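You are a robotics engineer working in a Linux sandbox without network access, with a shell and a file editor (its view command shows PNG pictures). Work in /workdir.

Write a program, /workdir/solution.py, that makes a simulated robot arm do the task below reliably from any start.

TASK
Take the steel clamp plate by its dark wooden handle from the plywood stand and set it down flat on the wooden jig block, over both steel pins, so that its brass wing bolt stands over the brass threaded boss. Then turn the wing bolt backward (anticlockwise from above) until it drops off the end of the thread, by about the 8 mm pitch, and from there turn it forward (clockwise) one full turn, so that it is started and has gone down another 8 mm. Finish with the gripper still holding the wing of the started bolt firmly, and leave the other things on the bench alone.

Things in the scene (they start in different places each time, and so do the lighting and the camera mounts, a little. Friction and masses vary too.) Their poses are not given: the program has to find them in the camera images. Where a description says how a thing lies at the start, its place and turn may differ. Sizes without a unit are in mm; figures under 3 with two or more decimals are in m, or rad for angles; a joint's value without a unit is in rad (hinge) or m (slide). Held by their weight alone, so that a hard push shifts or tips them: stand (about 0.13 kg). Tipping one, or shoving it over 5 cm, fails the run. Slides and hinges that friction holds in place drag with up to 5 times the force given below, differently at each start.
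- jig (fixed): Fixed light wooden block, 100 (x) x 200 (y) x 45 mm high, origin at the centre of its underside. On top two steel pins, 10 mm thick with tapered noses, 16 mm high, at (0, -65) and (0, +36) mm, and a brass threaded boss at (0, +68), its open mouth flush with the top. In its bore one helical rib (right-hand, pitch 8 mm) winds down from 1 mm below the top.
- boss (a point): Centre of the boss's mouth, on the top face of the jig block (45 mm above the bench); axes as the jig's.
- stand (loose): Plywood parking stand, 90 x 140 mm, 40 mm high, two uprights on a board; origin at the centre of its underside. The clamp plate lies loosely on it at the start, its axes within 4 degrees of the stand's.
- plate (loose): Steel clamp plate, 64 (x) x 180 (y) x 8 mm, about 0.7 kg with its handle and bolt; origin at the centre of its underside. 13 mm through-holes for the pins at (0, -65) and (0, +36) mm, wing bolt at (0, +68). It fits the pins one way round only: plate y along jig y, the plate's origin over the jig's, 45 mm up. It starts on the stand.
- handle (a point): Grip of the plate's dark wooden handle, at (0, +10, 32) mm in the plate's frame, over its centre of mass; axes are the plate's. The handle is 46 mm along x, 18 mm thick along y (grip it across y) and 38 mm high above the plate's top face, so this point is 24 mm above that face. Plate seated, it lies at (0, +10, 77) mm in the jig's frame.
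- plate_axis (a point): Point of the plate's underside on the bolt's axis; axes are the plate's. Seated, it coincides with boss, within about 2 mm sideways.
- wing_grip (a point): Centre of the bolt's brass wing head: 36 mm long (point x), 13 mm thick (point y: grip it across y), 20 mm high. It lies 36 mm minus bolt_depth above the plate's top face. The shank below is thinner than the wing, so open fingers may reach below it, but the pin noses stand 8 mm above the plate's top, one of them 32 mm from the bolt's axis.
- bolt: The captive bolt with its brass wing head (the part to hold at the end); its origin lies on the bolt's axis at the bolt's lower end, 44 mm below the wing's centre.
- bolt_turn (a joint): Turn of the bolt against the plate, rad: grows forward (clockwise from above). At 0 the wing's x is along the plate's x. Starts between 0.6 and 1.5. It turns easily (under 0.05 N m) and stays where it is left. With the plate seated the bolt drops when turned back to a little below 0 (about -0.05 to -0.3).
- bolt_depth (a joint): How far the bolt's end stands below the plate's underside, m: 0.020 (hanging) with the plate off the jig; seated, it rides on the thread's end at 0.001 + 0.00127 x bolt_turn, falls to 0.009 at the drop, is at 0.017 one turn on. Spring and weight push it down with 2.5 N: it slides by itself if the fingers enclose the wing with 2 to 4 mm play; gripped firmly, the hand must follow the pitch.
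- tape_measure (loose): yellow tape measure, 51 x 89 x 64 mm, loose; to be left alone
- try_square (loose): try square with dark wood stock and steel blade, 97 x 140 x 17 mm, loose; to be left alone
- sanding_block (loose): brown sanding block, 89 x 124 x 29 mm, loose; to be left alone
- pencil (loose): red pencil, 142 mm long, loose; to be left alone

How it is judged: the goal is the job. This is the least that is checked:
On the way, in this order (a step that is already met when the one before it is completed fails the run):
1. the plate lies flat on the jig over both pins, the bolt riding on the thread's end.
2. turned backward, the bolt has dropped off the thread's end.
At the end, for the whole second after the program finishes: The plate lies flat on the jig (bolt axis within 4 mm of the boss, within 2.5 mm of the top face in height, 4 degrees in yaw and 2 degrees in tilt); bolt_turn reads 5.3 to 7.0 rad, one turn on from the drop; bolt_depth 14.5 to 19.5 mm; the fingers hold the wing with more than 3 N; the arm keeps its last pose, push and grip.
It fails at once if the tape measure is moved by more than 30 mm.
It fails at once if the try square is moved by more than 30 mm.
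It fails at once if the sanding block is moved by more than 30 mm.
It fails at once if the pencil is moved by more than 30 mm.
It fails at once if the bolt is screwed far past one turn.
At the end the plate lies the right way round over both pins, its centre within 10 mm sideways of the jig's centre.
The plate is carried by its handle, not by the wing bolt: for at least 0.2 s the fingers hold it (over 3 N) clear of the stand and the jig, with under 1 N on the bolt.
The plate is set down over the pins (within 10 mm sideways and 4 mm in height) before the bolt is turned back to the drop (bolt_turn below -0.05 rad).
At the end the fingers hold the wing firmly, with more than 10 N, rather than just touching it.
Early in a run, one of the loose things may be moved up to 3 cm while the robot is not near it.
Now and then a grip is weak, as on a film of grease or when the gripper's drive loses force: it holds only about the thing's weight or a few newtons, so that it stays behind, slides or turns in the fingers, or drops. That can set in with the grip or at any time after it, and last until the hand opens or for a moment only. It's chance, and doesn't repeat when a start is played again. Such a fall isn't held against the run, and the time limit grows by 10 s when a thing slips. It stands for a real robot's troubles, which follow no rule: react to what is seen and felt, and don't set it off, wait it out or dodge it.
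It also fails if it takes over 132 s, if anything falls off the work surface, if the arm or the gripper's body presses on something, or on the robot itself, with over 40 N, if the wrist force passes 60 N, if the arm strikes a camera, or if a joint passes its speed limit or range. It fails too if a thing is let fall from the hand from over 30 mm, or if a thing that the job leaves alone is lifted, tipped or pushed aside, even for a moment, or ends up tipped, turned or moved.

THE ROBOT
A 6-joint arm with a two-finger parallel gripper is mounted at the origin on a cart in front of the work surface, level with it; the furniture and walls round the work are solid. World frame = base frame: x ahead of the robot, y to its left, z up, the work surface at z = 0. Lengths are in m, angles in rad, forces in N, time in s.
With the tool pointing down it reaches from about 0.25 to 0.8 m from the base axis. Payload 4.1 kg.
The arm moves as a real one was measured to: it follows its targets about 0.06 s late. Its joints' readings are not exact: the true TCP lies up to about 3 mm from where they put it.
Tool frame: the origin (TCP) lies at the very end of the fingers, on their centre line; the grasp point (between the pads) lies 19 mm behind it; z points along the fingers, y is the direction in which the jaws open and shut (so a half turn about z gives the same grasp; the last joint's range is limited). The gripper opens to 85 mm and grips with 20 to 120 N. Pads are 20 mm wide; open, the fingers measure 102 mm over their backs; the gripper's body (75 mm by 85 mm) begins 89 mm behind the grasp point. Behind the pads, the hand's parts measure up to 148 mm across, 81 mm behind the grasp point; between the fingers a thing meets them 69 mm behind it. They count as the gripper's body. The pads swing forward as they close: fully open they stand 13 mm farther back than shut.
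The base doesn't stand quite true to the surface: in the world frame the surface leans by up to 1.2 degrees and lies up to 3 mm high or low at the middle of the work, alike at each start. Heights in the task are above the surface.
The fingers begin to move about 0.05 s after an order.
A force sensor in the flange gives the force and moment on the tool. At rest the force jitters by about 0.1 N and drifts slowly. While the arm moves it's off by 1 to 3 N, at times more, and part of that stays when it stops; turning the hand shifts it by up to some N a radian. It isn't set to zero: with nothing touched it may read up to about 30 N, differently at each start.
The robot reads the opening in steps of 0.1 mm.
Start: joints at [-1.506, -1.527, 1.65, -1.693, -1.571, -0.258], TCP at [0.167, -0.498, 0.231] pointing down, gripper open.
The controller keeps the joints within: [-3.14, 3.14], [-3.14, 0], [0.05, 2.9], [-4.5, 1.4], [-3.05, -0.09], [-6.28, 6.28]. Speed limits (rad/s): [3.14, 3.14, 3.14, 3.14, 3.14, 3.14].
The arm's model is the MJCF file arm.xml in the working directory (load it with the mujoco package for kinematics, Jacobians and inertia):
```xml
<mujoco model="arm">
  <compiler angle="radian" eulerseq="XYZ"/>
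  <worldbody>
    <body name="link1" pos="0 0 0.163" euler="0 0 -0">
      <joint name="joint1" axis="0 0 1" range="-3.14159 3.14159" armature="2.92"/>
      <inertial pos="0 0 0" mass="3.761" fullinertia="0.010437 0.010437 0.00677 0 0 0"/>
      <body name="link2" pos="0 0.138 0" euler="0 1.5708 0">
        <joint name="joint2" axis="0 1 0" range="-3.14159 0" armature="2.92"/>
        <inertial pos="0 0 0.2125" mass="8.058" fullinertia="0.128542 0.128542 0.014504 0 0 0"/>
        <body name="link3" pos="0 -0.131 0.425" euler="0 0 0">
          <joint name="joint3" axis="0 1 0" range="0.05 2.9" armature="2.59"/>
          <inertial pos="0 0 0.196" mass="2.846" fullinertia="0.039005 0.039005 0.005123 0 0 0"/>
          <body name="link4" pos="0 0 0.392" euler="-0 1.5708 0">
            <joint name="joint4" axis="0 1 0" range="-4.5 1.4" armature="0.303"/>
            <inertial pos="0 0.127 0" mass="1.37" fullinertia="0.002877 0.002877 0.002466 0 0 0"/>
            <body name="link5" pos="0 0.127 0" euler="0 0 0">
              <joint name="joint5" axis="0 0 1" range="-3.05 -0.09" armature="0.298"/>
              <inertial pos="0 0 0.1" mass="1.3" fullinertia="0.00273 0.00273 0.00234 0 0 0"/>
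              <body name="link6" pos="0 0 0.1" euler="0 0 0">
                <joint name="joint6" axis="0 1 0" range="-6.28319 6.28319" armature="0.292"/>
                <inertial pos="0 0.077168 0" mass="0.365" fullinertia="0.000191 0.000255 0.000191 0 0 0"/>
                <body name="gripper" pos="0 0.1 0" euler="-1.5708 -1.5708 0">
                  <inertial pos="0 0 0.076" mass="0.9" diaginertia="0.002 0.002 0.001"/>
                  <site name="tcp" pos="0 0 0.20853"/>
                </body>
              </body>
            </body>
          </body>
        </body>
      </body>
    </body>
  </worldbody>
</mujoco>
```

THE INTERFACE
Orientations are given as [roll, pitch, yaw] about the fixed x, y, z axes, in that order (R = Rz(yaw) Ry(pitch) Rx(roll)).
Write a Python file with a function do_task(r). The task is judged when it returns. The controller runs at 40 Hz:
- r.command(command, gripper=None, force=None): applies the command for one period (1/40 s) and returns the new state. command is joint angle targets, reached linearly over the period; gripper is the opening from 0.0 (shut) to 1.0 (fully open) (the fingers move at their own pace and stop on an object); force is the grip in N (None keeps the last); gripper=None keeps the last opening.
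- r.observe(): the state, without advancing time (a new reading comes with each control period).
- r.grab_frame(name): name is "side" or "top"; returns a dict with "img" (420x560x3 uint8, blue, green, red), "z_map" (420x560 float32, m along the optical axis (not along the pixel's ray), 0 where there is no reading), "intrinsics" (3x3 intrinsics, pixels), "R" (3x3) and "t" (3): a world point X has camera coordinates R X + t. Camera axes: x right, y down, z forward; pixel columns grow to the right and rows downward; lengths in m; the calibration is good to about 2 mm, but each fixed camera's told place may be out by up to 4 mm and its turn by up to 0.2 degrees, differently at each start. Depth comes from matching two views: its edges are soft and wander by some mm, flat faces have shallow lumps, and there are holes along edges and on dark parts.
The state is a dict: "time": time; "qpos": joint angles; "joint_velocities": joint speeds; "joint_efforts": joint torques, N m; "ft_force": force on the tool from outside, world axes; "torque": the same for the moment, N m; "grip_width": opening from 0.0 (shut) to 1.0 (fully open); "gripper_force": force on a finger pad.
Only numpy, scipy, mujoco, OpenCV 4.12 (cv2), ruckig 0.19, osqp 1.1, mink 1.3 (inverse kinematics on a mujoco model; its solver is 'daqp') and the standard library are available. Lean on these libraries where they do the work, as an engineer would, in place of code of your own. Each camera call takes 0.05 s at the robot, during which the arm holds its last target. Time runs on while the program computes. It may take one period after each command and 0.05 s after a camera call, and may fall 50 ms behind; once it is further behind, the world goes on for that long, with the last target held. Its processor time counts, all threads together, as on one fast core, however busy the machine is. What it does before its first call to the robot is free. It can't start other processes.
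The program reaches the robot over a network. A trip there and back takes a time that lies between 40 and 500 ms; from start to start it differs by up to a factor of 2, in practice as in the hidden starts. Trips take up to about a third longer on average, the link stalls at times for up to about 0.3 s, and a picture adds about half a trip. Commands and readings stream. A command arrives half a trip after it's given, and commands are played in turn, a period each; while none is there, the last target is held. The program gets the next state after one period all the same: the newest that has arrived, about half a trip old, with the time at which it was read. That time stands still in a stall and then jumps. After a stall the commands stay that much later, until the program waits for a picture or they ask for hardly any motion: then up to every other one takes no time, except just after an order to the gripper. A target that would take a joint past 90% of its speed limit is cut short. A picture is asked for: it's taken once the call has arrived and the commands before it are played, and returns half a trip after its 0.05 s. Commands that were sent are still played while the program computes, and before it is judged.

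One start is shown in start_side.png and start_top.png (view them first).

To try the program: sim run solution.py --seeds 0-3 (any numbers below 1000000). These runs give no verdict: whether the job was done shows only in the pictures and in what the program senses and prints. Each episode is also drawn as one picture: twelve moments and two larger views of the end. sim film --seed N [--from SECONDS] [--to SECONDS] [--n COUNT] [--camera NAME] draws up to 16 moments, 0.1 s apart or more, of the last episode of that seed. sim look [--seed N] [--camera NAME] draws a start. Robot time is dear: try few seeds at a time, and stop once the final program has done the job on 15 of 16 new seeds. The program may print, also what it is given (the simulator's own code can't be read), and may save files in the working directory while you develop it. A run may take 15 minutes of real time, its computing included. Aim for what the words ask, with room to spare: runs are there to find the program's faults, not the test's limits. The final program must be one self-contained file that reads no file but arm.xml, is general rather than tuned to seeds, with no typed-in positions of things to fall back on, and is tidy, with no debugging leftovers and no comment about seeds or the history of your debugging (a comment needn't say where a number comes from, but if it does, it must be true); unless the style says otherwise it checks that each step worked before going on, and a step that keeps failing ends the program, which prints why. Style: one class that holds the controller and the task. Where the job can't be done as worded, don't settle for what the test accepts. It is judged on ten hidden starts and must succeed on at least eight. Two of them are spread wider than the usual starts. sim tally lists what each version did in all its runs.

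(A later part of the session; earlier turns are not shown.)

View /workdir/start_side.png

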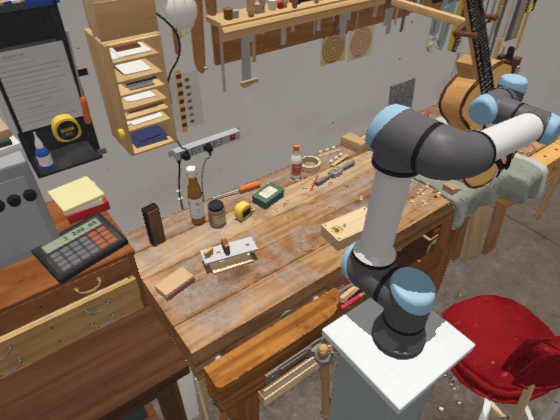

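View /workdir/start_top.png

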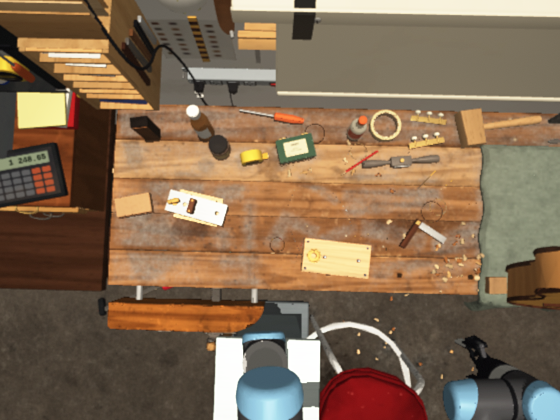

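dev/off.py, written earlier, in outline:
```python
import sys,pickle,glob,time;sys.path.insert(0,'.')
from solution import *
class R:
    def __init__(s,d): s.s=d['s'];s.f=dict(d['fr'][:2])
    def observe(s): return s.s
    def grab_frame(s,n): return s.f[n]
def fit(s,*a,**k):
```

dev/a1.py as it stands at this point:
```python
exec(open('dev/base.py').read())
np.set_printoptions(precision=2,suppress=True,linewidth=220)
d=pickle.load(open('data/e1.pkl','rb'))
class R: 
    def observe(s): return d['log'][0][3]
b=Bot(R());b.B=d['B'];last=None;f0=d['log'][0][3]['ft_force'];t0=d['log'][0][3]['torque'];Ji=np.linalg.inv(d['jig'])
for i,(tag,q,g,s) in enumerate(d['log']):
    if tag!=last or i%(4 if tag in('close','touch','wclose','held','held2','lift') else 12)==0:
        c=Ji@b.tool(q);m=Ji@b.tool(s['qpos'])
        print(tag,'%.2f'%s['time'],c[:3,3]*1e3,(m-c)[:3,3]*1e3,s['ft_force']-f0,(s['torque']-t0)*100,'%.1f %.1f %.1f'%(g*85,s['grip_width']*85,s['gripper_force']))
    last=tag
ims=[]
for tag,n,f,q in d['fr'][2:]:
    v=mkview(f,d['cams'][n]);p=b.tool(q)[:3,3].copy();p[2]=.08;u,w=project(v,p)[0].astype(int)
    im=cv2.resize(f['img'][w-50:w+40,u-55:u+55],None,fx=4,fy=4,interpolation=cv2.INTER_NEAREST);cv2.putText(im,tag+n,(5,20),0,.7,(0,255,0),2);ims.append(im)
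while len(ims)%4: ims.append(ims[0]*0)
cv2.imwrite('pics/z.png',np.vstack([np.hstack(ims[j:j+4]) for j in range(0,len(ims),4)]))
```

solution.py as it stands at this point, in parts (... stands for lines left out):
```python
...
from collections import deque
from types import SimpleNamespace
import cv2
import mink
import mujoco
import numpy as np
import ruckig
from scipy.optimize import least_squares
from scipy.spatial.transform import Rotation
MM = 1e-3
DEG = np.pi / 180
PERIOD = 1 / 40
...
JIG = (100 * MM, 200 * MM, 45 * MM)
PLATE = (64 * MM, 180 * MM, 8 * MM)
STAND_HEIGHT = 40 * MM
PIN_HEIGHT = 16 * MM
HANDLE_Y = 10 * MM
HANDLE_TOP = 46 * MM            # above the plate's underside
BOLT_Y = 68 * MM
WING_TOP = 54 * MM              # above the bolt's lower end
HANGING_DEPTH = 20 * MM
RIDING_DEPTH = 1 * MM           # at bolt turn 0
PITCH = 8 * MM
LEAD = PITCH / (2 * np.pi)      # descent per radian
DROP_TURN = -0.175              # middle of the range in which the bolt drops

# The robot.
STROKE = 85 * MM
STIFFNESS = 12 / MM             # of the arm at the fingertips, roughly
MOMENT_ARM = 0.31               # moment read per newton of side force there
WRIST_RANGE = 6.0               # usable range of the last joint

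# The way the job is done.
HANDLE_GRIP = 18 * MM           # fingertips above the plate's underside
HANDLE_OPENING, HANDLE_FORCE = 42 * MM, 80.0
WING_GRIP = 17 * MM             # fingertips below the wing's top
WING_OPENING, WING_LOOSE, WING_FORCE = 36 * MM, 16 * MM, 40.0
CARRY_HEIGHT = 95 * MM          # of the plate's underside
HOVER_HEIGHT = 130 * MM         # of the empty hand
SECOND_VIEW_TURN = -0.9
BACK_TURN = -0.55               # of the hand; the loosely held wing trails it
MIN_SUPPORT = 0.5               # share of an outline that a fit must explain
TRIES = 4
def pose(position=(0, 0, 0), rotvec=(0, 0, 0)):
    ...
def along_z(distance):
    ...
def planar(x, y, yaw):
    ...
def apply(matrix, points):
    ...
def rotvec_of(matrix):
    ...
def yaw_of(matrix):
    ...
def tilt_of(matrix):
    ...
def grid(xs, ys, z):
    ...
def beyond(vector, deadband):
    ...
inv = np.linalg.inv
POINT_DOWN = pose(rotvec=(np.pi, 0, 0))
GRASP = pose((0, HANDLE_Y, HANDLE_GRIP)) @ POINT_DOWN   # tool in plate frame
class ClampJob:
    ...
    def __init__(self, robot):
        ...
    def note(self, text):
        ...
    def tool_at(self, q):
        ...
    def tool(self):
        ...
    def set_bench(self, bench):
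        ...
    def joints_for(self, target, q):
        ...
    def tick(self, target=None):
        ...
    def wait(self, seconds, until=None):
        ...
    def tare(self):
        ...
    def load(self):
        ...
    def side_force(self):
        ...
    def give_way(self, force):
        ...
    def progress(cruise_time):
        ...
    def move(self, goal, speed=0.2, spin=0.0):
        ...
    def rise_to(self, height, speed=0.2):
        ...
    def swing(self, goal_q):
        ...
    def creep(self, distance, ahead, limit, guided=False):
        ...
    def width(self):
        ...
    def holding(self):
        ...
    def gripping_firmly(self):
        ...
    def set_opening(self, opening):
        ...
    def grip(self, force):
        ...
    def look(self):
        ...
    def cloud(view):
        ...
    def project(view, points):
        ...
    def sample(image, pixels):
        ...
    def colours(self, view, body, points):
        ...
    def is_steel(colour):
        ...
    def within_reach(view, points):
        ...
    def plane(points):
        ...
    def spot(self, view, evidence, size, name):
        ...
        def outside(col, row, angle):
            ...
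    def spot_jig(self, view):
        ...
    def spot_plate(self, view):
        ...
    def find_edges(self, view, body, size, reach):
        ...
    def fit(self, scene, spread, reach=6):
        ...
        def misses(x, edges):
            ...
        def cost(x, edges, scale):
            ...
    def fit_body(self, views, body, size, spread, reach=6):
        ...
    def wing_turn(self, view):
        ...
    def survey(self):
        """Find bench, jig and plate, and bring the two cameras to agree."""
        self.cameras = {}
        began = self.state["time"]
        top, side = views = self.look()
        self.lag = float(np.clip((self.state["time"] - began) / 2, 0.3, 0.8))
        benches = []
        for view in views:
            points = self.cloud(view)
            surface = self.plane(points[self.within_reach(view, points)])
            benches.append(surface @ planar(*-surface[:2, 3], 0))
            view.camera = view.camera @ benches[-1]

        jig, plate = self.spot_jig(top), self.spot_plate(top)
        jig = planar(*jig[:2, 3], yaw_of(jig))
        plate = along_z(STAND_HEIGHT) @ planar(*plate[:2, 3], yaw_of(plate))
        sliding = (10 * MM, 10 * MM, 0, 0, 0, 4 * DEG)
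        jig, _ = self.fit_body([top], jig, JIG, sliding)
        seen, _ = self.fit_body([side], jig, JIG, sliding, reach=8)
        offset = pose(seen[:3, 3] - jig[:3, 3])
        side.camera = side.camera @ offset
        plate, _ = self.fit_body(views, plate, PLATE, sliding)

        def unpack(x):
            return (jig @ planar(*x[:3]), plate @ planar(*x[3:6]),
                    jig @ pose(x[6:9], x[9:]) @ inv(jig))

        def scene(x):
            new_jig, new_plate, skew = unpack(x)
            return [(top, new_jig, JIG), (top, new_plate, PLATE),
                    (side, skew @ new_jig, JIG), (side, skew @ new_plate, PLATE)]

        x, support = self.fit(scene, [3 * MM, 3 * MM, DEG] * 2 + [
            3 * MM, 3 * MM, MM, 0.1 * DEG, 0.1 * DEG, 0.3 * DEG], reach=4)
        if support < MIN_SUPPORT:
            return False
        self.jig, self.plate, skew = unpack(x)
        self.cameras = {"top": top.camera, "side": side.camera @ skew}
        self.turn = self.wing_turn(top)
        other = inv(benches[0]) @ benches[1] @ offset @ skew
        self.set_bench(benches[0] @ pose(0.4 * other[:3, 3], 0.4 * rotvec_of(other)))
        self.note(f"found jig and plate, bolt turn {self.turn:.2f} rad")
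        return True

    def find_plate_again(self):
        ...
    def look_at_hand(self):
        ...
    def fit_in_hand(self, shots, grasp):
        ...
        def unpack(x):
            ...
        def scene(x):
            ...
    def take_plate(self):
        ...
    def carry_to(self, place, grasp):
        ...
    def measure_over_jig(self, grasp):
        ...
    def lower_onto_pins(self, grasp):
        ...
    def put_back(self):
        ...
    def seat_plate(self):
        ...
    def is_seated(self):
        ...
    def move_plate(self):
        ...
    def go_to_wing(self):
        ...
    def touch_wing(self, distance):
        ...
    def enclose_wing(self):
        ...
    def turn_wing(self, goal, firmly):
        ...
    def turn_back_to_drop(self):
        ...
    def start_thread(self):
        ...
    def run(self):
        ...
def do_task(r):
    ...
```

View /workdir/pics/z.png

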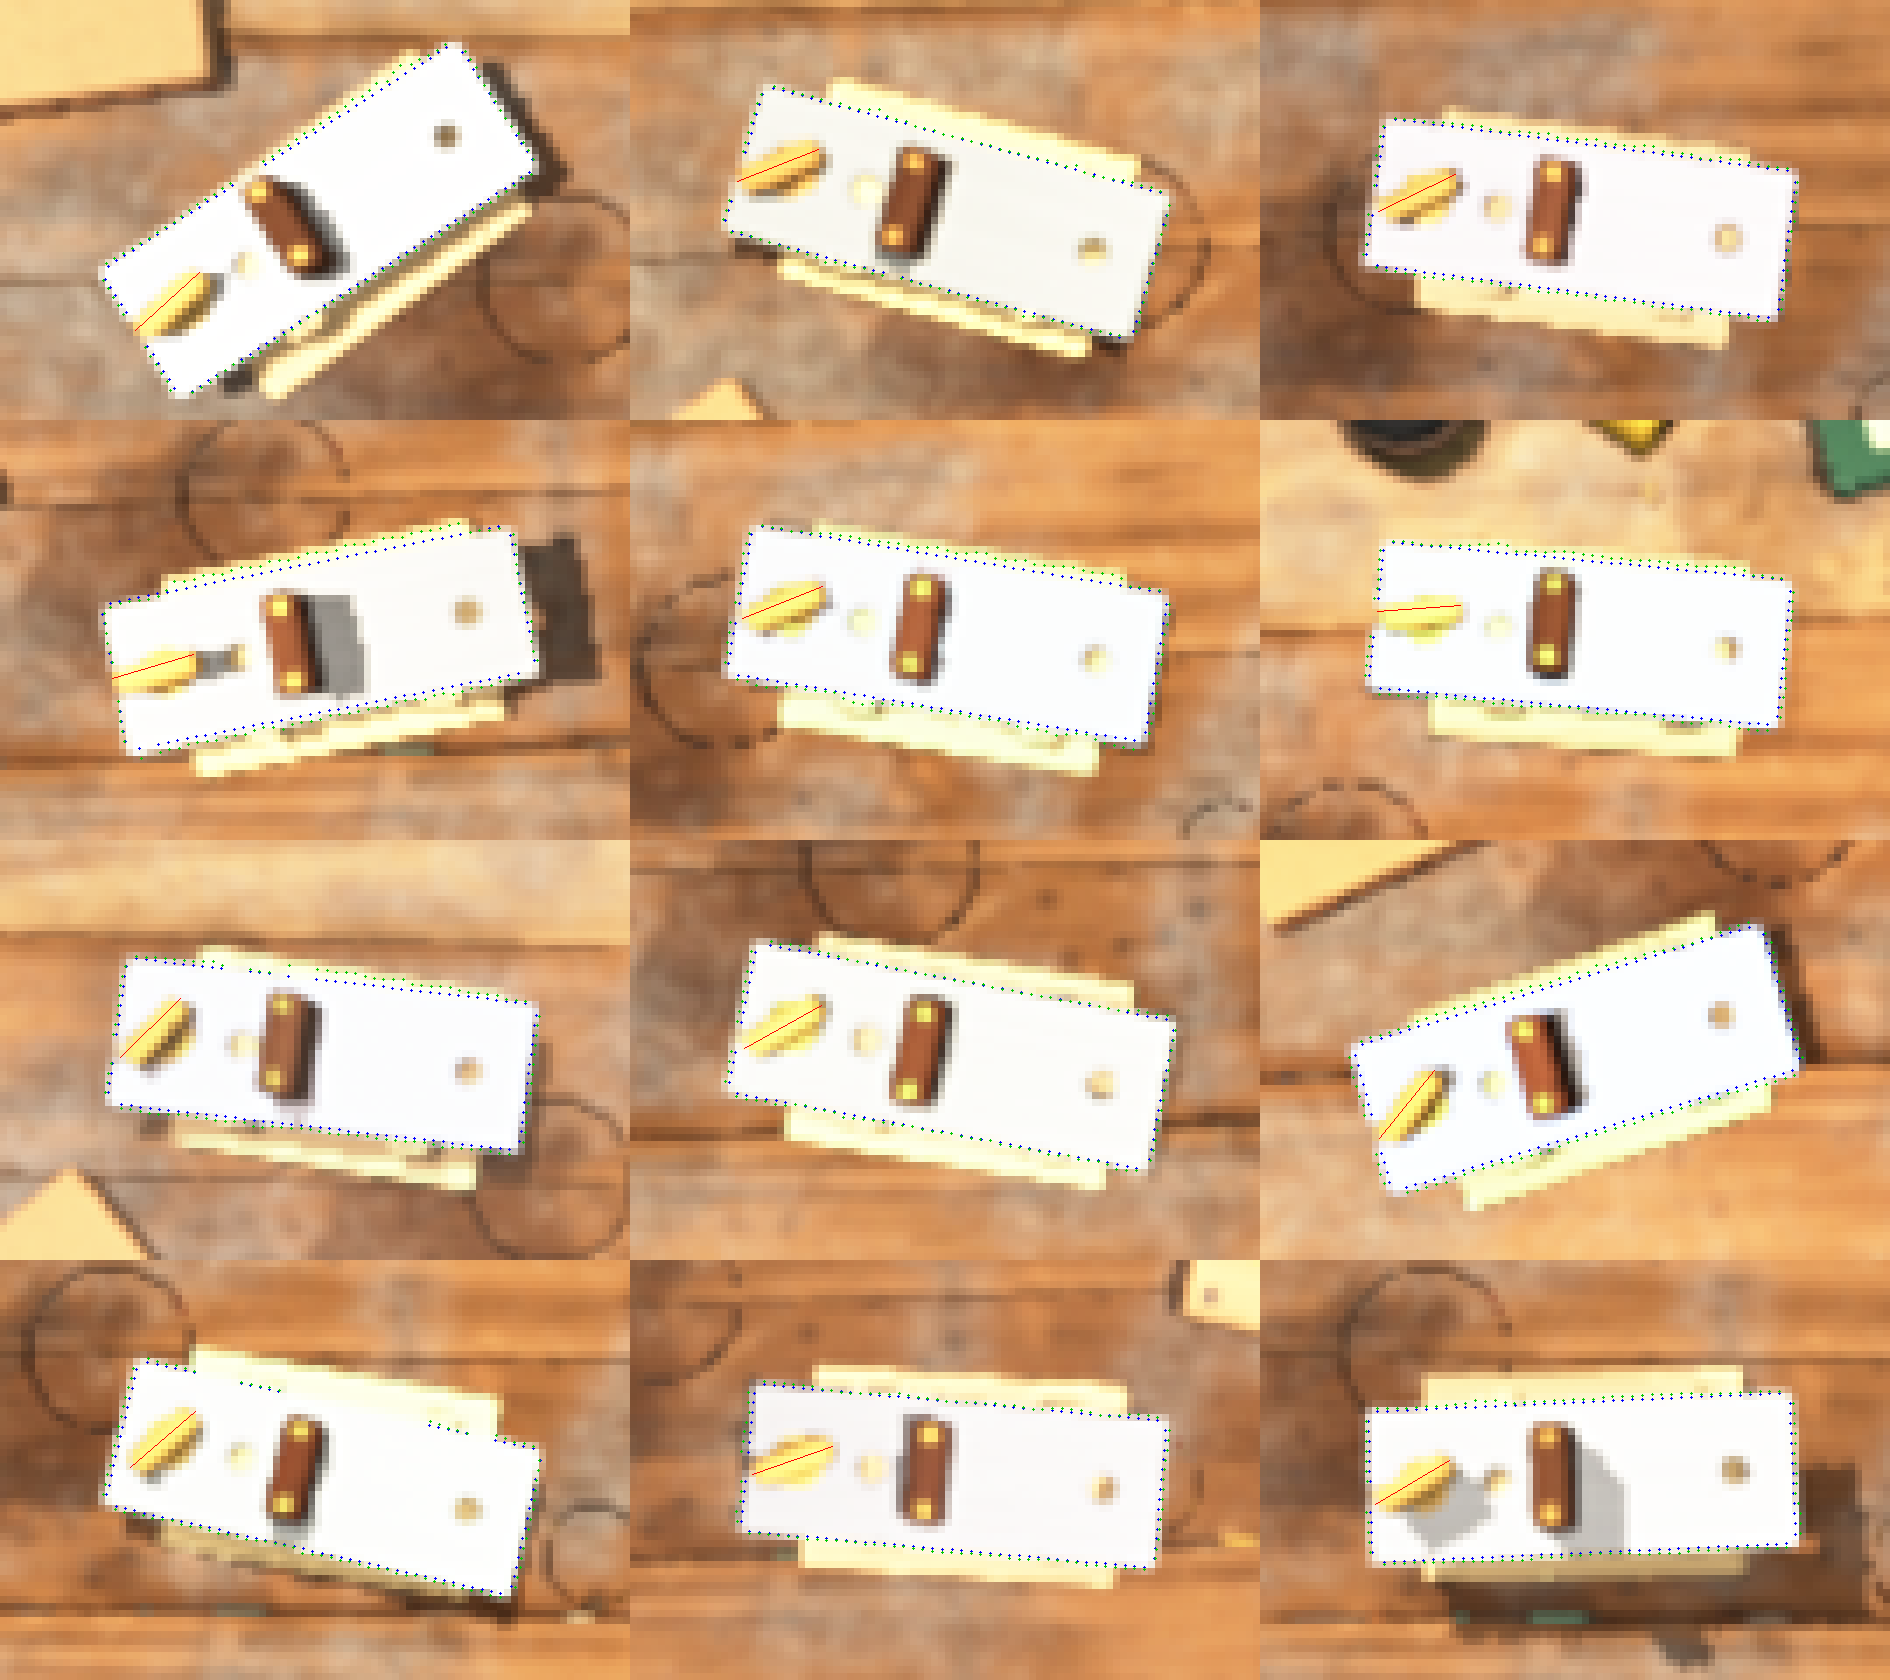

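```bash
cd /workdir; python3 - <<'E'
s=open('solution.py').read()
s=s.replace("""        self.set_bench(benches[0] @ pose(0.4 * other[:3, 3], 0.4 * rotvec_of(other)))
""","""        bench = benches[0] @ pose(0.4 * other[:3, 3], 0.4 * rotvec_of(other))
        level = apply(bench, (self.jig[:3, 3] + self.plate[:3, 3]) / 2 * (1, 1, 0))[2]
        self.set_bench(along_z(np.clip(level, -BENCH_ERROR, BENCH_ERROR) - level) @ bench)
""").replace("WRIST_RANGE = 6.0 ","BENCH_ERROR = 4 * MM            # most that the bench lies off the base's level\nWRIST_RANGE = 6.0 ")
open('solution.py','w').write(s)
E
cat > dev/off2.py <<'E'
import sys;sys.path.insert(0,'dev')
from off import *
d=pickle.load(open('data/e1.pkl','rb'));F={(t,n):f for t,n,f,q in d['fr']}
r=R(dict(s=d['log'][0][3],fr=[(n,F['',n]) for n in('top','side')]));j=ClampJob(r);j.survey();shots={};ims=[]
for t in ['hover','A','B','C','up']:
    r.f={n:F[t,n] for n in('top','side')};q=[q for tt,n,f,q in d['fr'] if tt==t][0]
    qm=[s['qpos'] for _,qq,_,s in d['log'] if np.array_equal(qq,q)][-1]
    shots[t]=[(v,j.tool_at(qm)) for v in j.look()]
V=[v for v,_ in shots['hover']];T,s=j.fit_body(V,j.plate@planar(.01,.025,.05),PLATE,(10*MM,10*MM,0,0,0,3*DEG),10);print((inv(j.plate)@T)[:3,3]*1e3)
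ims+=[draw(j,v,[(T,PLATE)],T[:3,3],5) for v in V]
for c in ['A','B','C','AB','AC']:
    g,sh=j.fit_in_hand(sum([shots[k] for k in c],[]),GRASP);P=inv(j.jig)@sh@shots['C'][0][1]@inv(g)
    print(c,(inv(GRASP)@g)[:3,3]*1e3,rotvec_of(inv(GRASP)@g)/DEG,sh[:2,3]*1e3,'plate at C',P[:3,3]*1e3,rotvec_of(P)/DEG)
for k in 'ABC':
    for v,t in shots[k]: T=sh@t@inv(g);ims.append(draw(j,v,[(T,PLATE)],T[:3,3],5))
V=[v for v,_ in shots['up']];T,s=j.fit_body(V,along_z(.045)@j.jig,PLATE,(2*MM,2*MM,2*MM,DEG,DEG,DEG));E=inv(j.jig)@T;print(E[:3,3]*1e3,rotvec_of(E)/DEG)
ims+=[draw(j,v,[(T,PLATE)],T[:3,3],5) for v in V];ims+=[ims[0]*0]*2
cv2.imwrite('pics/z.png',np.vstack([np.hstack(ims[j:j+4]) for j in range(0,12,4)]))
E
python3 dev/off2.py
cat > dev/wrap.py <<'E'

# ---- development wrapper
import pickle, os, traceback
class Rec:
    def __init__(s, r): s.r=r; s.log=[]; s.fr=[]; s.job=None; s.hook=None
    def observe(s): return s.r.observe()
    def grab_frame(s,n):
        f=s.r.grab_frame(n); s.fr.append((len(s.log),n,f,s.r.observe())); return f
    def command(s,q,g=None,F=None):
        if s.hook: g,F=s.hook(s,g,F)
        st=s.r.command(q,g,F); s.log.append((s.job.tag,np.array(q),g,st)); return st
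class Dev(ClampJob):
    tag=''
    def fit(s,*a,**k):
        x,sup=super().fit(*a,**k); s.sups.append(round(float(sup),2)); return x,sup
    def fit_in_hand(s,shots,grasp):
        g,sh=super().fit_in_hand(shots,grasp)
        if g is not None: print('     hand',((inv(GRASP)@g)[:3,3]*1e3).round(1),(rotvec_of(inv(GRASP)@g)/DEG).round(1),'shift',(sh[:2,3]*1e3).round(1))
        return g,sh
    def is_seated(s):
        E=inv(along_z(JIG[2])@s.jig)@s.plate; print('     seat',(E[:3,3]*1e3).round(1),(rotvec_of(E)/DEG).round(1)); return super().is_seated()
    def touch_wing(s,d):
        z=super().touch_wing(d); print('     touch %.1f'%(z*1e3),((inv(s.jig)@s.tool())[:2,3]*1e3).round(1)); return z
def tagged(n):
    f=getattr(Dev,n)
    def g(s,*a,**k):
        old=s.tag; s.tag=n
        try: return f(s,*a,**k)
        finally: s.tag=old
    setattr(Dev,n,g)
for n in 'take_plate grip measure_over_jig lower_onto_pins touch_wing enclose_wing turn_wing go_to_wing find_plate_again put_back'.split(): tagged(n)
def do_task(r):
    rec=Rec(r); j=Dev(rec); j.sups=[]; rec.job=j
    if 'HOOK' in globals(): rec.hook=HOOK
    try:
        j.run(); print('     lag %.2f'%j.lag,j.sups,'end load',j.load().round(2),'xy',((inv(j.jig)@j.tool())[:2,3]*1e3).round(1),'w %.1f'%(j.width()*1e3),'turn %.2f'%(((yaw_of(j.plate)-yaw_of(j.tool())+np.pi/2)%np.pi-np.pi/2)+2*np.pi))
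        if PROBE:
            j.set_opening(.024); j.rise_to(j.target[2,3]+.020); z=j.touch_wing(.008)
            j.rise_to(.105); T=j.target.copy(); T[:2,3]=apply(j.plate,(0,-.035,0))[:2]; j.move(T); T=T.copy(); T[2,3]=z-.024; j.move(T,.08); p=j.creep(.012,.0015,4.)[2,3]
            print('     PROBED DEPTH %.1f'%(46-(z-p)*1e3))
    except RuntimeError as e: print('STOPPED',e,j.sups)
    except Exception: traceback.print_exc()
    finally:
        n='data/r_%d.pkl'%int(j.jig[0,3]*1e5); print('    ',n)
        pickle.dump(dict(log=rec.log,fr=rec.fr,bench=j.bench,jig=j.jig),open(n,'wb'))
E
cat solution.py dev/wrap.py > dev/run.py; echo "PROBE=True" >> dev/run.py; sim run dev/run.py --seeds 0-1
```

View /workdir/pics/z.png

```text
1.00 0.99 0.94 0.97    0.9 s  found jig and plate, bolt turn 0.99 rad
0.86 [-0.12 -0.17  0.  ]
0.79 A [-0.15 -0.01  0.91] [-0.06  0.06 -0.06] [-0.75 -0.76] plate at C [ 1.77  1.67 67.9 ] [0.21 0.19 0.08]
0.81 B [ 0.99 -0.01  1.15] [-0.07 -0.29 -0.4 ] [-0.89 -2.22] plate at C [ 0.46  0.22 68.15] [ 0.22 -0.16 -0.26]
0.86 C [ 0.93 -0.02  0.55] [-0.15 -0.33 -0.34] [-0.8  -2.78] plate at C [ 0.6  -0.32 67.53] [ 0.31 -0.2  -0.2 ]
0.83 AB [1.86 0.02 1.18] [-0.09 -0.18 -0.35] [ 0.05 -2.22] plate at C [ 0.5   0.21 68.17] [ 0.24 -0.05 -0.21]
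0.85 AC [2.11 0.01 0.82] [-0.16 -0.16 -0.3 ] [ 0.38 -2.66] plate at C [ 0.56 -0.24 67.8 ] [ 0.32 -0.03 -0.16]
0.88 [ 1.16 -1.44 45.37] [ 0.13 -0.16 -0.31]
seed 0: ran (68.73 s, 0.87 s of it while the program computed)
  peaks (forces smoothed over 0.04 s; joint_speed as a share of its limit): {'wrist_N': 20.66, 'joint_speed': 0.44}
  printed:
       0.7 s  found jig and plate, bolt turn 1.41 rad
      12.2 s  lifted the plate
         hand [ 1.2  0.  -1.9] [-0.1  0.2 -0.2] shift [0.5 1.4]
         hand [ 1.2  0.1 -1.8] [-0.1  0.3 -0.4] shift [0.3 1.5]
      25.5 s  the plate came to rest -1.3 mm from its seat
         seat [ 0.1  0.2 -0.1] [ 0.  -0.2 -0.2]
      27.9 s  the plate lies flat over both pins
         touch 98.1 [ 0.7 68.3]
         touch 92.3 [ 0.5 67.8]
      45.8 s  turned back; the bolt has dropped 8.3 mm
      59.1 s  turned forward, 8.1 mm down; holding the wing with 39 N
         lag 0.36 [1.0, 1.0, 0.91, 0.97, 0.95, 0.76, 0.85, 0.95] end load [ 1.36  1.5   2.8  -0.12 -0.03  0.08] xy [ 0.9 68.2] w 10.2 turn 6.11
         touch 84.0 [ 1.1 68.1]
         PROBED DEPTH 17.2
         data/r_50958.pkl
seed 1: ran (82.23 s, 0.46 s of it while the program computed)
  peaks (forces smoothed over 0.04 s; joint_speed as a share of its limit): {'wrist_N': 22.32, 'joint_speed': 0.45}
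  printed:
       1.1 s  found jig and plate, bolt turn 0.93 rad
      15.4 s  lifted the plate
         hand [ 0.1  0.  -0.3] [ 0.1  0.8 -0.3] shift [-0.   0.1]
         hand [-3.2  0.  -0.2] [ 0.   0.9 -0.5] shift [-2.7  2. ]
      32.0 s  the plate came to rest +0.3 mm from its seat
         seat [ 0.7 -1.1 -0.1] [-0.4 -0.1  0. ]
      34.9 s  the plate lies flat over both pins
         touch 98.5 [ 1.1 66.6]
         touch 91.9 [ 1.1 66.5]
      55.9 s  turned back; the bolt has dropped 8.4 mm
      71.2 s  turned forward, 8.1 mm down; holding the wing with 40 N
         lag 0.57 [1.0, 1.0, 0.93, 0.97, 0.88, 0.88, 0.86, 0.95] end load [ 1.49 -0.88  2.85 -0.11 -0.05  0.01] xy [ 1. 67.] w 10.1 turn 6.11
         touch 83.7 [ 1.3 66.7]
         PROBED DEPTH 17.4
         data/r_53554.pkl
seed 0 drawn, picture: /workdir/pics/film_15_0.png
seed 1 drawn, picture: /workdir/pics/film_15_1.png
2 run
```

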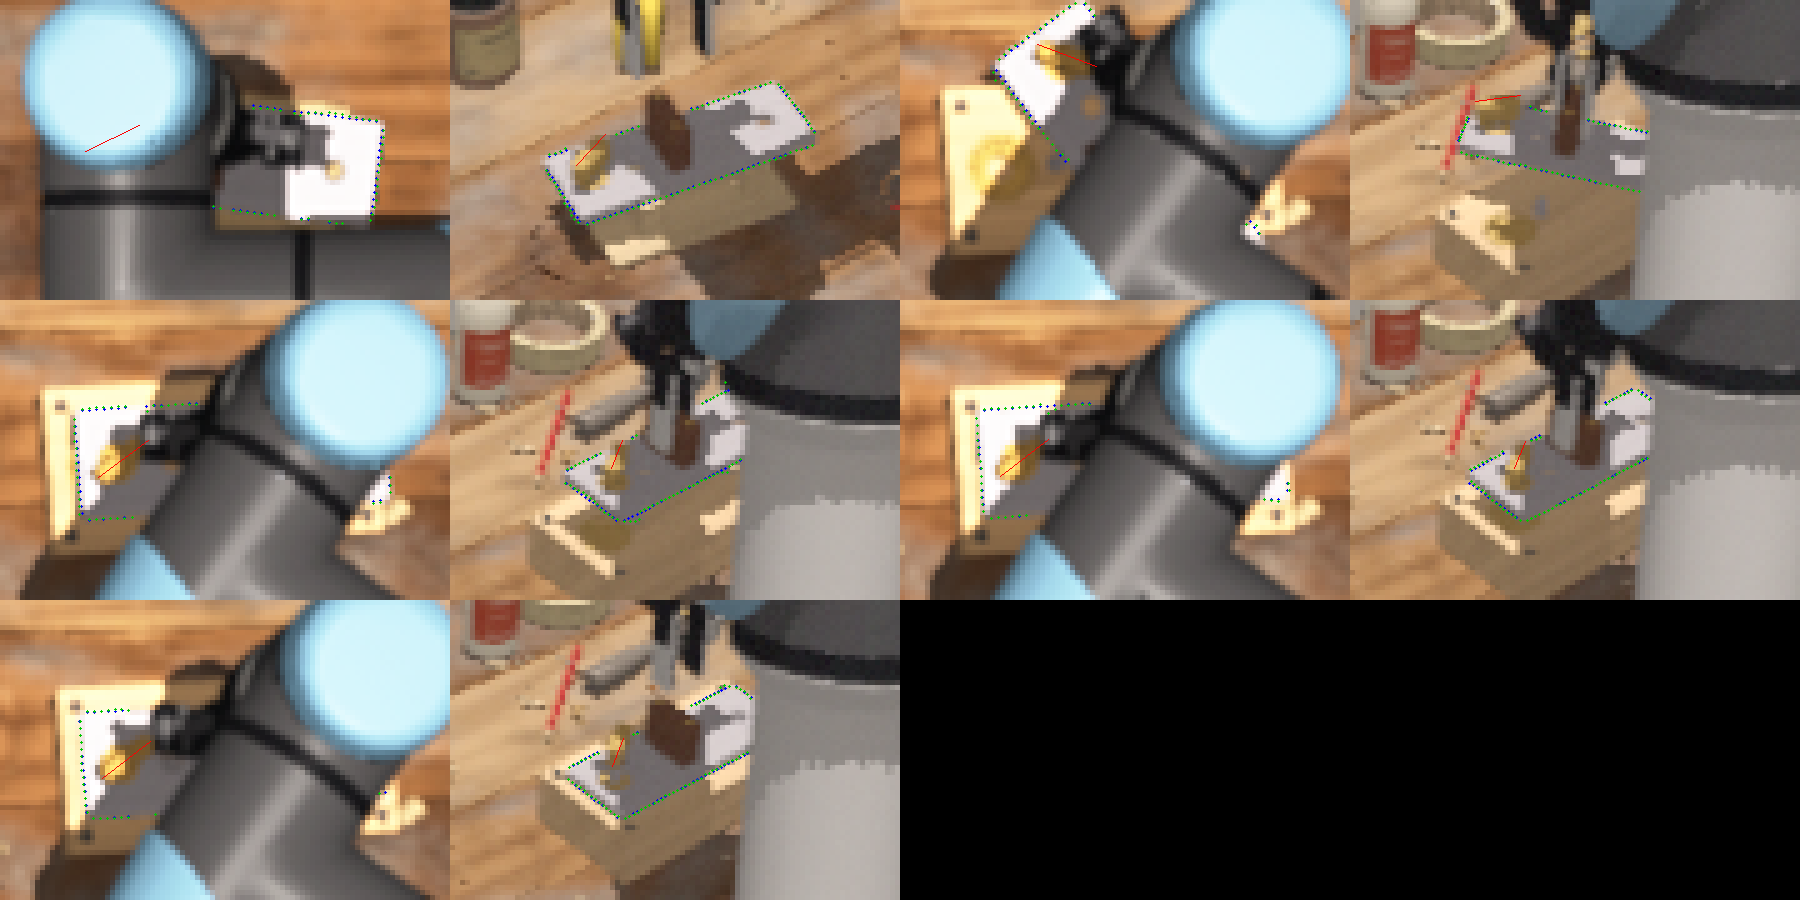

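View /workdir/pics/film_15_0.png

```bash
cd /workdir; cat > dev/plot.py <<'E'
import sys;sys.path.insert(0,'dev')
from off import *
def plot(p,t0=0,t1=999):
    d=pickle.load(open(p,'rb'));L=[l for l in d['log'] if t0<=l[3]['time']<=t1];j=ClampJob(R(dict(s=L[0][3],fr=[])));j.bench=d['bench']
    t=np.array([l[3]['time'] for l in L]);s0=d['log'][0][3];W=1800
    F=np.array([l[3]['ft_force']-s0['ft_force'] for l in L]);M=np.array([l[3]['torque']-s0['torque'] for l in L])
    P=np.array([(inv(d['jig'])@j.tool_at(l[3]['qpos']))[:3,3] for l in L])*1e3
    G=np.array([(l[2]*85,l[3]['grip_width']*85,l[3]['gripper_force']) for l in L]);rows=[]
    for name,Y,lo,hi in [('F',F,-20,20),('M',M,-1.5,1.5),('x,y-10,y-68',np.c_[P[:,0],P[:,1]-10,P[:,1]-68],-8,8),('z',P[:,2:],20,140),('cmd,w,f',G,0,90)]:
        im=np.full((200,W,3),255,np.uint8);X=(t-t[0])/(t[-1]-t[0])*(W-1)
        for s in range(int(t[0])+1,int(t[-1])+1,1 if t[-1]-t[0]<30 else 5):
            x=int((s-t[0])/(t[-1]-t[0])*W);cv2.line(im,(x,0),(x,200),(225,)*3);cv2.putText(im,str(s),(x,195),0,.4,(0,0,0))
        for y in (0,50,100,150):cv2.line(im,(0,y),(W,y),(225,)*3 if y else (0,0,0))
        for k in range(Y.shape[1]): cv2.polylines(im,[np.c_[X,np.clip((hi-Y[:,k])/(hi-lo)*200,-5,205)].astype(np.int32)],False,[(0,0,255),(0,160,0),(255,0,0)][k])
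        cv2.putText(im,f'{name} {lo}..{hi}',(5,15),0,.5,(0,0,0))
        if name=='z':
            for i in range(1,len(L)):
                if L[i][0]!=L[i-1][0]:cv2.putText(im,'|'+L[i][0][:7],(int(X[i]),130+i%4*14),0,.4,(0,0,0))
        rows.append(im)
    cv2.imwrite('pics/p.png',np.vstack(rows))
plot(sys.argv[1],*map(float,sys.argv[2:]))
E
python3 dev/plot.py data/r_53554.pkl; cat solution.py dev/wrap.py > dev/run.py; echo "PROBE=False" >> dev/run.py; sim run dev/run.py --seeds 4-9
```

View /workdir/pics/p.png

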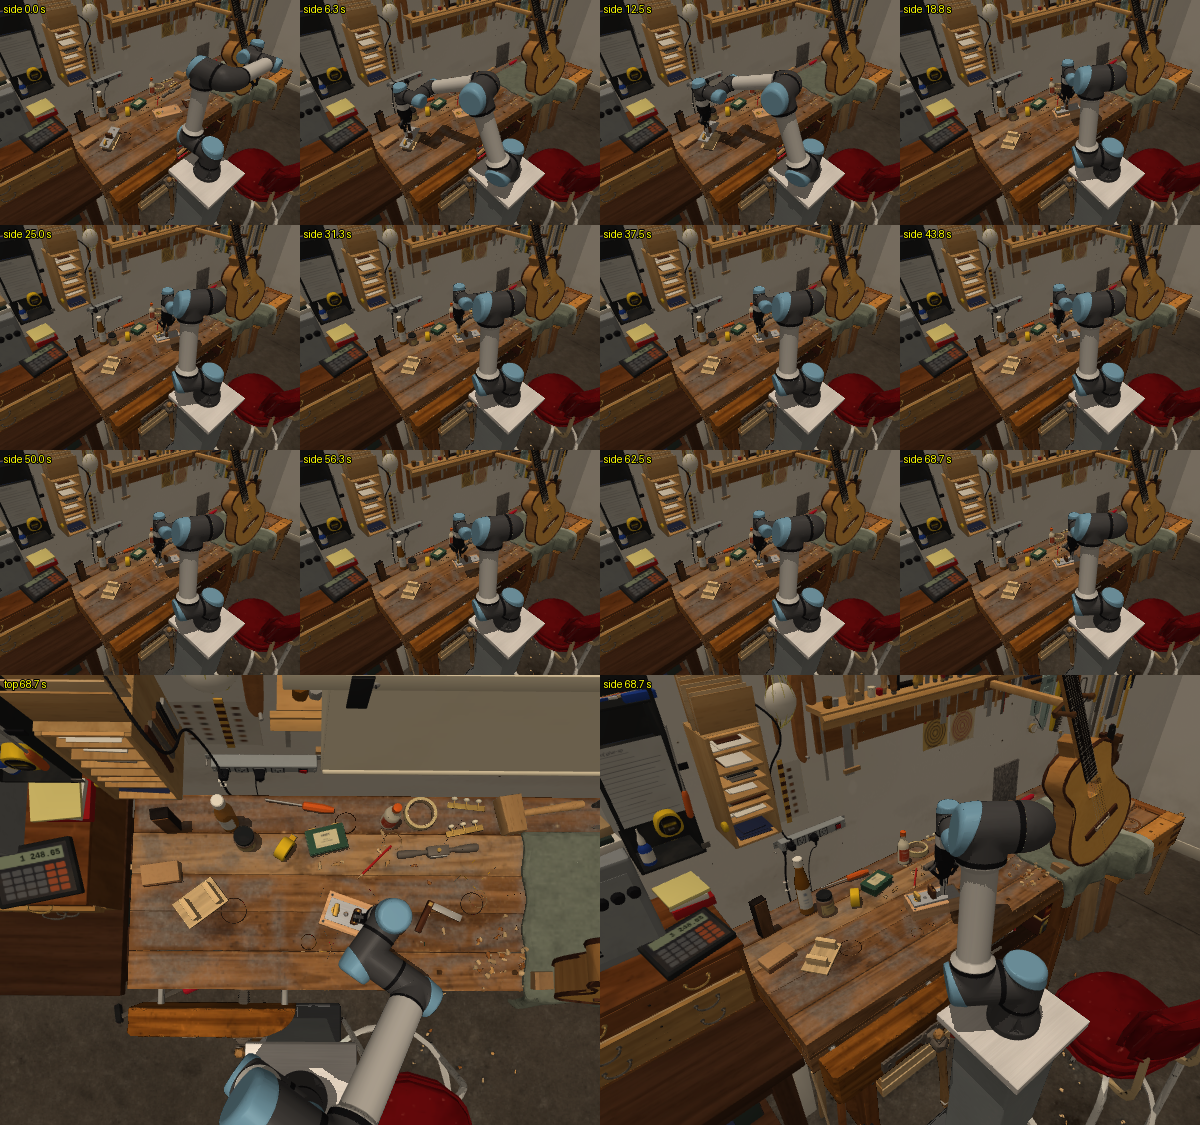

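```text
seed 4: ran (58.07 s, 0.44 s of it while the program computed)
  peaks (forces smoothed over 0.04 s; joint_speed as a share of its limit): {'wrist_N': 16.09, 'joint_speed': 0.45}
  printed:
       0.7 s  found jig and plate, bolt turn 1.02 rad
      12.2 s  lifted the plate
         hand [ 0.9 -0.   0.6] [-0.1  0.2 -0.2] shift [-1.9  0.2]
         hand [-0.4 -0.   0. ] [-0.   0.3 -0.4] shift [-2.2  1. ]
      24.0 s  the plate came to rest +0.6 mm from its seat
         seat [ 1.6 -0.3 -0.1] [ 0.4 -0.3  0. ]
      26.4 s  the plate lies flat over both pins
         touch 100.7 [ 1.8 67.7]
         touch 94.3 [ 1.9 67.6]
      43.0 s  turned back; the bolt has dropped 8.4 mm
      56.5 s  turned forward, 8.2 mm down; holding the wing with 39 N
         lag 0.33 [1.0, 0.98, 0.83, 0.95, 0.87, 0.64, 0.84, 0.85] end load [ 0.18 -0.62  2.64 -0.2  -0.05  0.08] xy [ 1.8 67.6] w 10.2 turn 6.11
         data/r_52707.pkl
seed 5: ran (71.28 s, 0.42 s of it while the program computed)
  peaks (forces smoothed over 0.04 s; joint_speed as a share of its limit): {'wrist_N': 13.04, 'joint_speed': 0.44}
  printed:
       1.3 s  found jig and plate, bolt turn 1.41 rad
      16.2 s  lifted the plate
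         hand [ 0.3 -0.  -0.3] [-0.  -0.  -0.2] shift [-0.9 -0.2]
         hand [-0.7 -0.1 -0.8] [ 0.  -0.1 -0.2] shift [-1.2  0.4]
      33.0 s  the plate came to rest -0.5 mm from its seat
         seat [0.2 0.4 0.7] [-0.   0.2 -0.1]
      36.1 s  the plate lies flat over both pins
         touch 97.0 [ 0.7 68.5]
         touch 91.1 [ 0.7 68. ]
      59.0 s  turned back; the bolt has dropped 8.4 mm
    STOPPED the bolt has jammed [1.0, 0.96, 0.88, 0.94, 0.83, 0.67, 0.78, 0.92]
         data/r_60069.pkl
seed 6: ran (71.33 s, 0.54 s of it while the program computed)
  peaks (forces smoothed over 0.04 s; joint_speed as a share of its limit): {'wrist_N': 20.13, 'joint_speed': 0.48}
  printed:
       0.9 s  found jig and plate, bolt turn 0.66 rad
      15.5 s  lifted the plate
         hand [0.1 0.  0.1] [-0.   0.3 -0.3] shift [0.2 0.2]
         hand [ 1.1 -0.1  0.1] [ 0.   0.4 -0.5] shift [ 0.9 -0.7]
      32.2 s  the plate came to rest +0.3 mm from its seat
         seat [ 1.1 -0.3  0.5] [-0.  -0.3  0.1]
      35.2 s  the plate lies flat over both pins
         touch 96.2 [ 1.5 67.6]
         touch 89.4 [ 1.7 67.4]
      57.7 s  turned back; the bolt has dropped 8.4 mm
    STOPPED the bolt has jammed [1.0, 1.0, 0.91, 0.95, 0.82, 0.86, 0.93, 0.96]
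         data/r_47155.pkl
seed 7: ran (87.33 s, 1.0 s of it while the program computed)
  peaks (forces smoothed over 0.04 s; joint_speed as a share of its limit): {'wrist_N': 15.43, 'joint_speed': 0.46}
  printed:
       1.1 s  found jig and plate, bolt turn 0.87 rad
      15.0 s  the plate stayed behind
      19.9 s  found the plate 41 mm up, tilted 1 degrees
      33.2 s  lifted the plate
         hand [ 0.3  0.  -1.2] [ 0.  -0.8  0. ] shift [1.8 1.2]
         hand [ 1.   0.1 -1.1] [ 0.1 -1.3 -0.2] shift [1.8 0.8]
      48.6 s  the plate came to rest -0.5 mm from its seat
         seat [ 0.4 -0.2 -0.3] [-0.3 -0.2  0. ]
      51.5 s  the plate lies flat over both pins
         touch 98.6 [ 0.8 67.9]
         touch 92.1 [ 0.9 67.6]
      71.0 s  turned back; the bolt has dropped 8.3 mm
      85.7 s  turned forward, 8.2 mm down; holding the wing with 39 N
         lag 0.53 [1.0, 0.98, 0.93, 0.97, 0.9, 0.96, 0.89, 0.72, 0.85, 0.96] end load [ 1.3   0.71  3.21 -0.13 -0.21  0.01] xy [ 0.8 67.5] w 10.2 turn 6.11
         data/r_57621.pkl
seed 8: ran (77.31 s, 0.77 s of it while the program computed)
  peaks (forces smoothed over 0.04 s; joint_speed as a share of its limit): {'wrist_N': 16.24, 'joint_speed': 0.45}
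  printed:
       1.3 s  found jig and plate, bolt turn 0.96 rad
      16.3 s  lifted the plate
         hand [-1.9 -0.  -2.4] [-0.  -0.  -0.1] shift [-1.2 -2.9]
         hand [-2.   0.  -2.3] [-0.  -0.2 -0.2] shift [-1.4 -2.7]
      34.3 s  the plate came to rest -1.3 mm from its seat
         seat [0.3 0.7 0.1] [ 0.  -0.1 -0.2]
      37.3 s  the plate lies flat over both pins
         touch 95.0 [ 0.9 68.7]
         touch 88.8 [ 0.9 68.3]
      60.2 s  turned back; the bolt has dropped 8.1 mm
      75.5 s  turned forward, 8.1 mm down; holding the wing with 40 N
         lag 0.67 [1.0, 1.0, 0.64, 0.98, 0.82, 0.77, 0.9, 0.91] end load [-0.68 -0.03  4.23  0.5  -0.12  0.04] xy [ 1.4 68.2] w 10.2 turn 6.11
         data/r_53174.pkl
seed 9: ran (63.4 s, 0.39 s of it while the program computed)
  peaks (forces smoothed over 0.04 s; joint_speed as a share of its limit): {'wrist_N': 17.0, 'joint_speed': 0.46}
  printed:
       1.0 s  found jig and plate, bolt turn 0.63 rad
      13.4 s  lifted the plate
         hand [1.4 0.  0.5] [-0.   0.9 -0.4] shift [2.1 4.5]
         hand [ 2.2 -0.   0.3] [-0.1  1.  -0.7] shift [2.9 3.8]
      27.2 s  the plate came to rest +0.9 mm from its seat
         seat [ 0.3 -0.8  0.6] [ 0.2 -0.3  0.1]
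      29.8 s  the plate lies flat over both pins
         touch 100.4 [ 0.6 66.9]
         touch 93.6 [ 0.6 66.8]
      47.6 s  turned back; the bolt has dropped 8.3 mm
      61.8 s  turned forward, 8.1 mm down; holding the wing with 39 N
         lag 0.48 [1.0, 1.0, 0.85, 0.92, 0.85, 0.89, 0.9, 0.91] end load [ 1.15 -0.32  3.54 -0.13 -0.04  0.1 ] xy [ 0.3 67.1] w 10.2 turn 6.11
         data/r_53521.pkl
seed 4 drawn, picture: /workdir/pics/film_21_4.png
seed 5 drawn, picture: /workdir/pics/film_21_5.png
seed 6 drawn, picture: /workdir/pics/film_21_6.png
seed 7 drawn, picture: /workdir/pics/film_21_7.png
seed 8 drawn, picture: /workdir/pics/film_21_8.png
seed 9 drawn, picture: /workdir/pics/film_21_9.png
6 run
```

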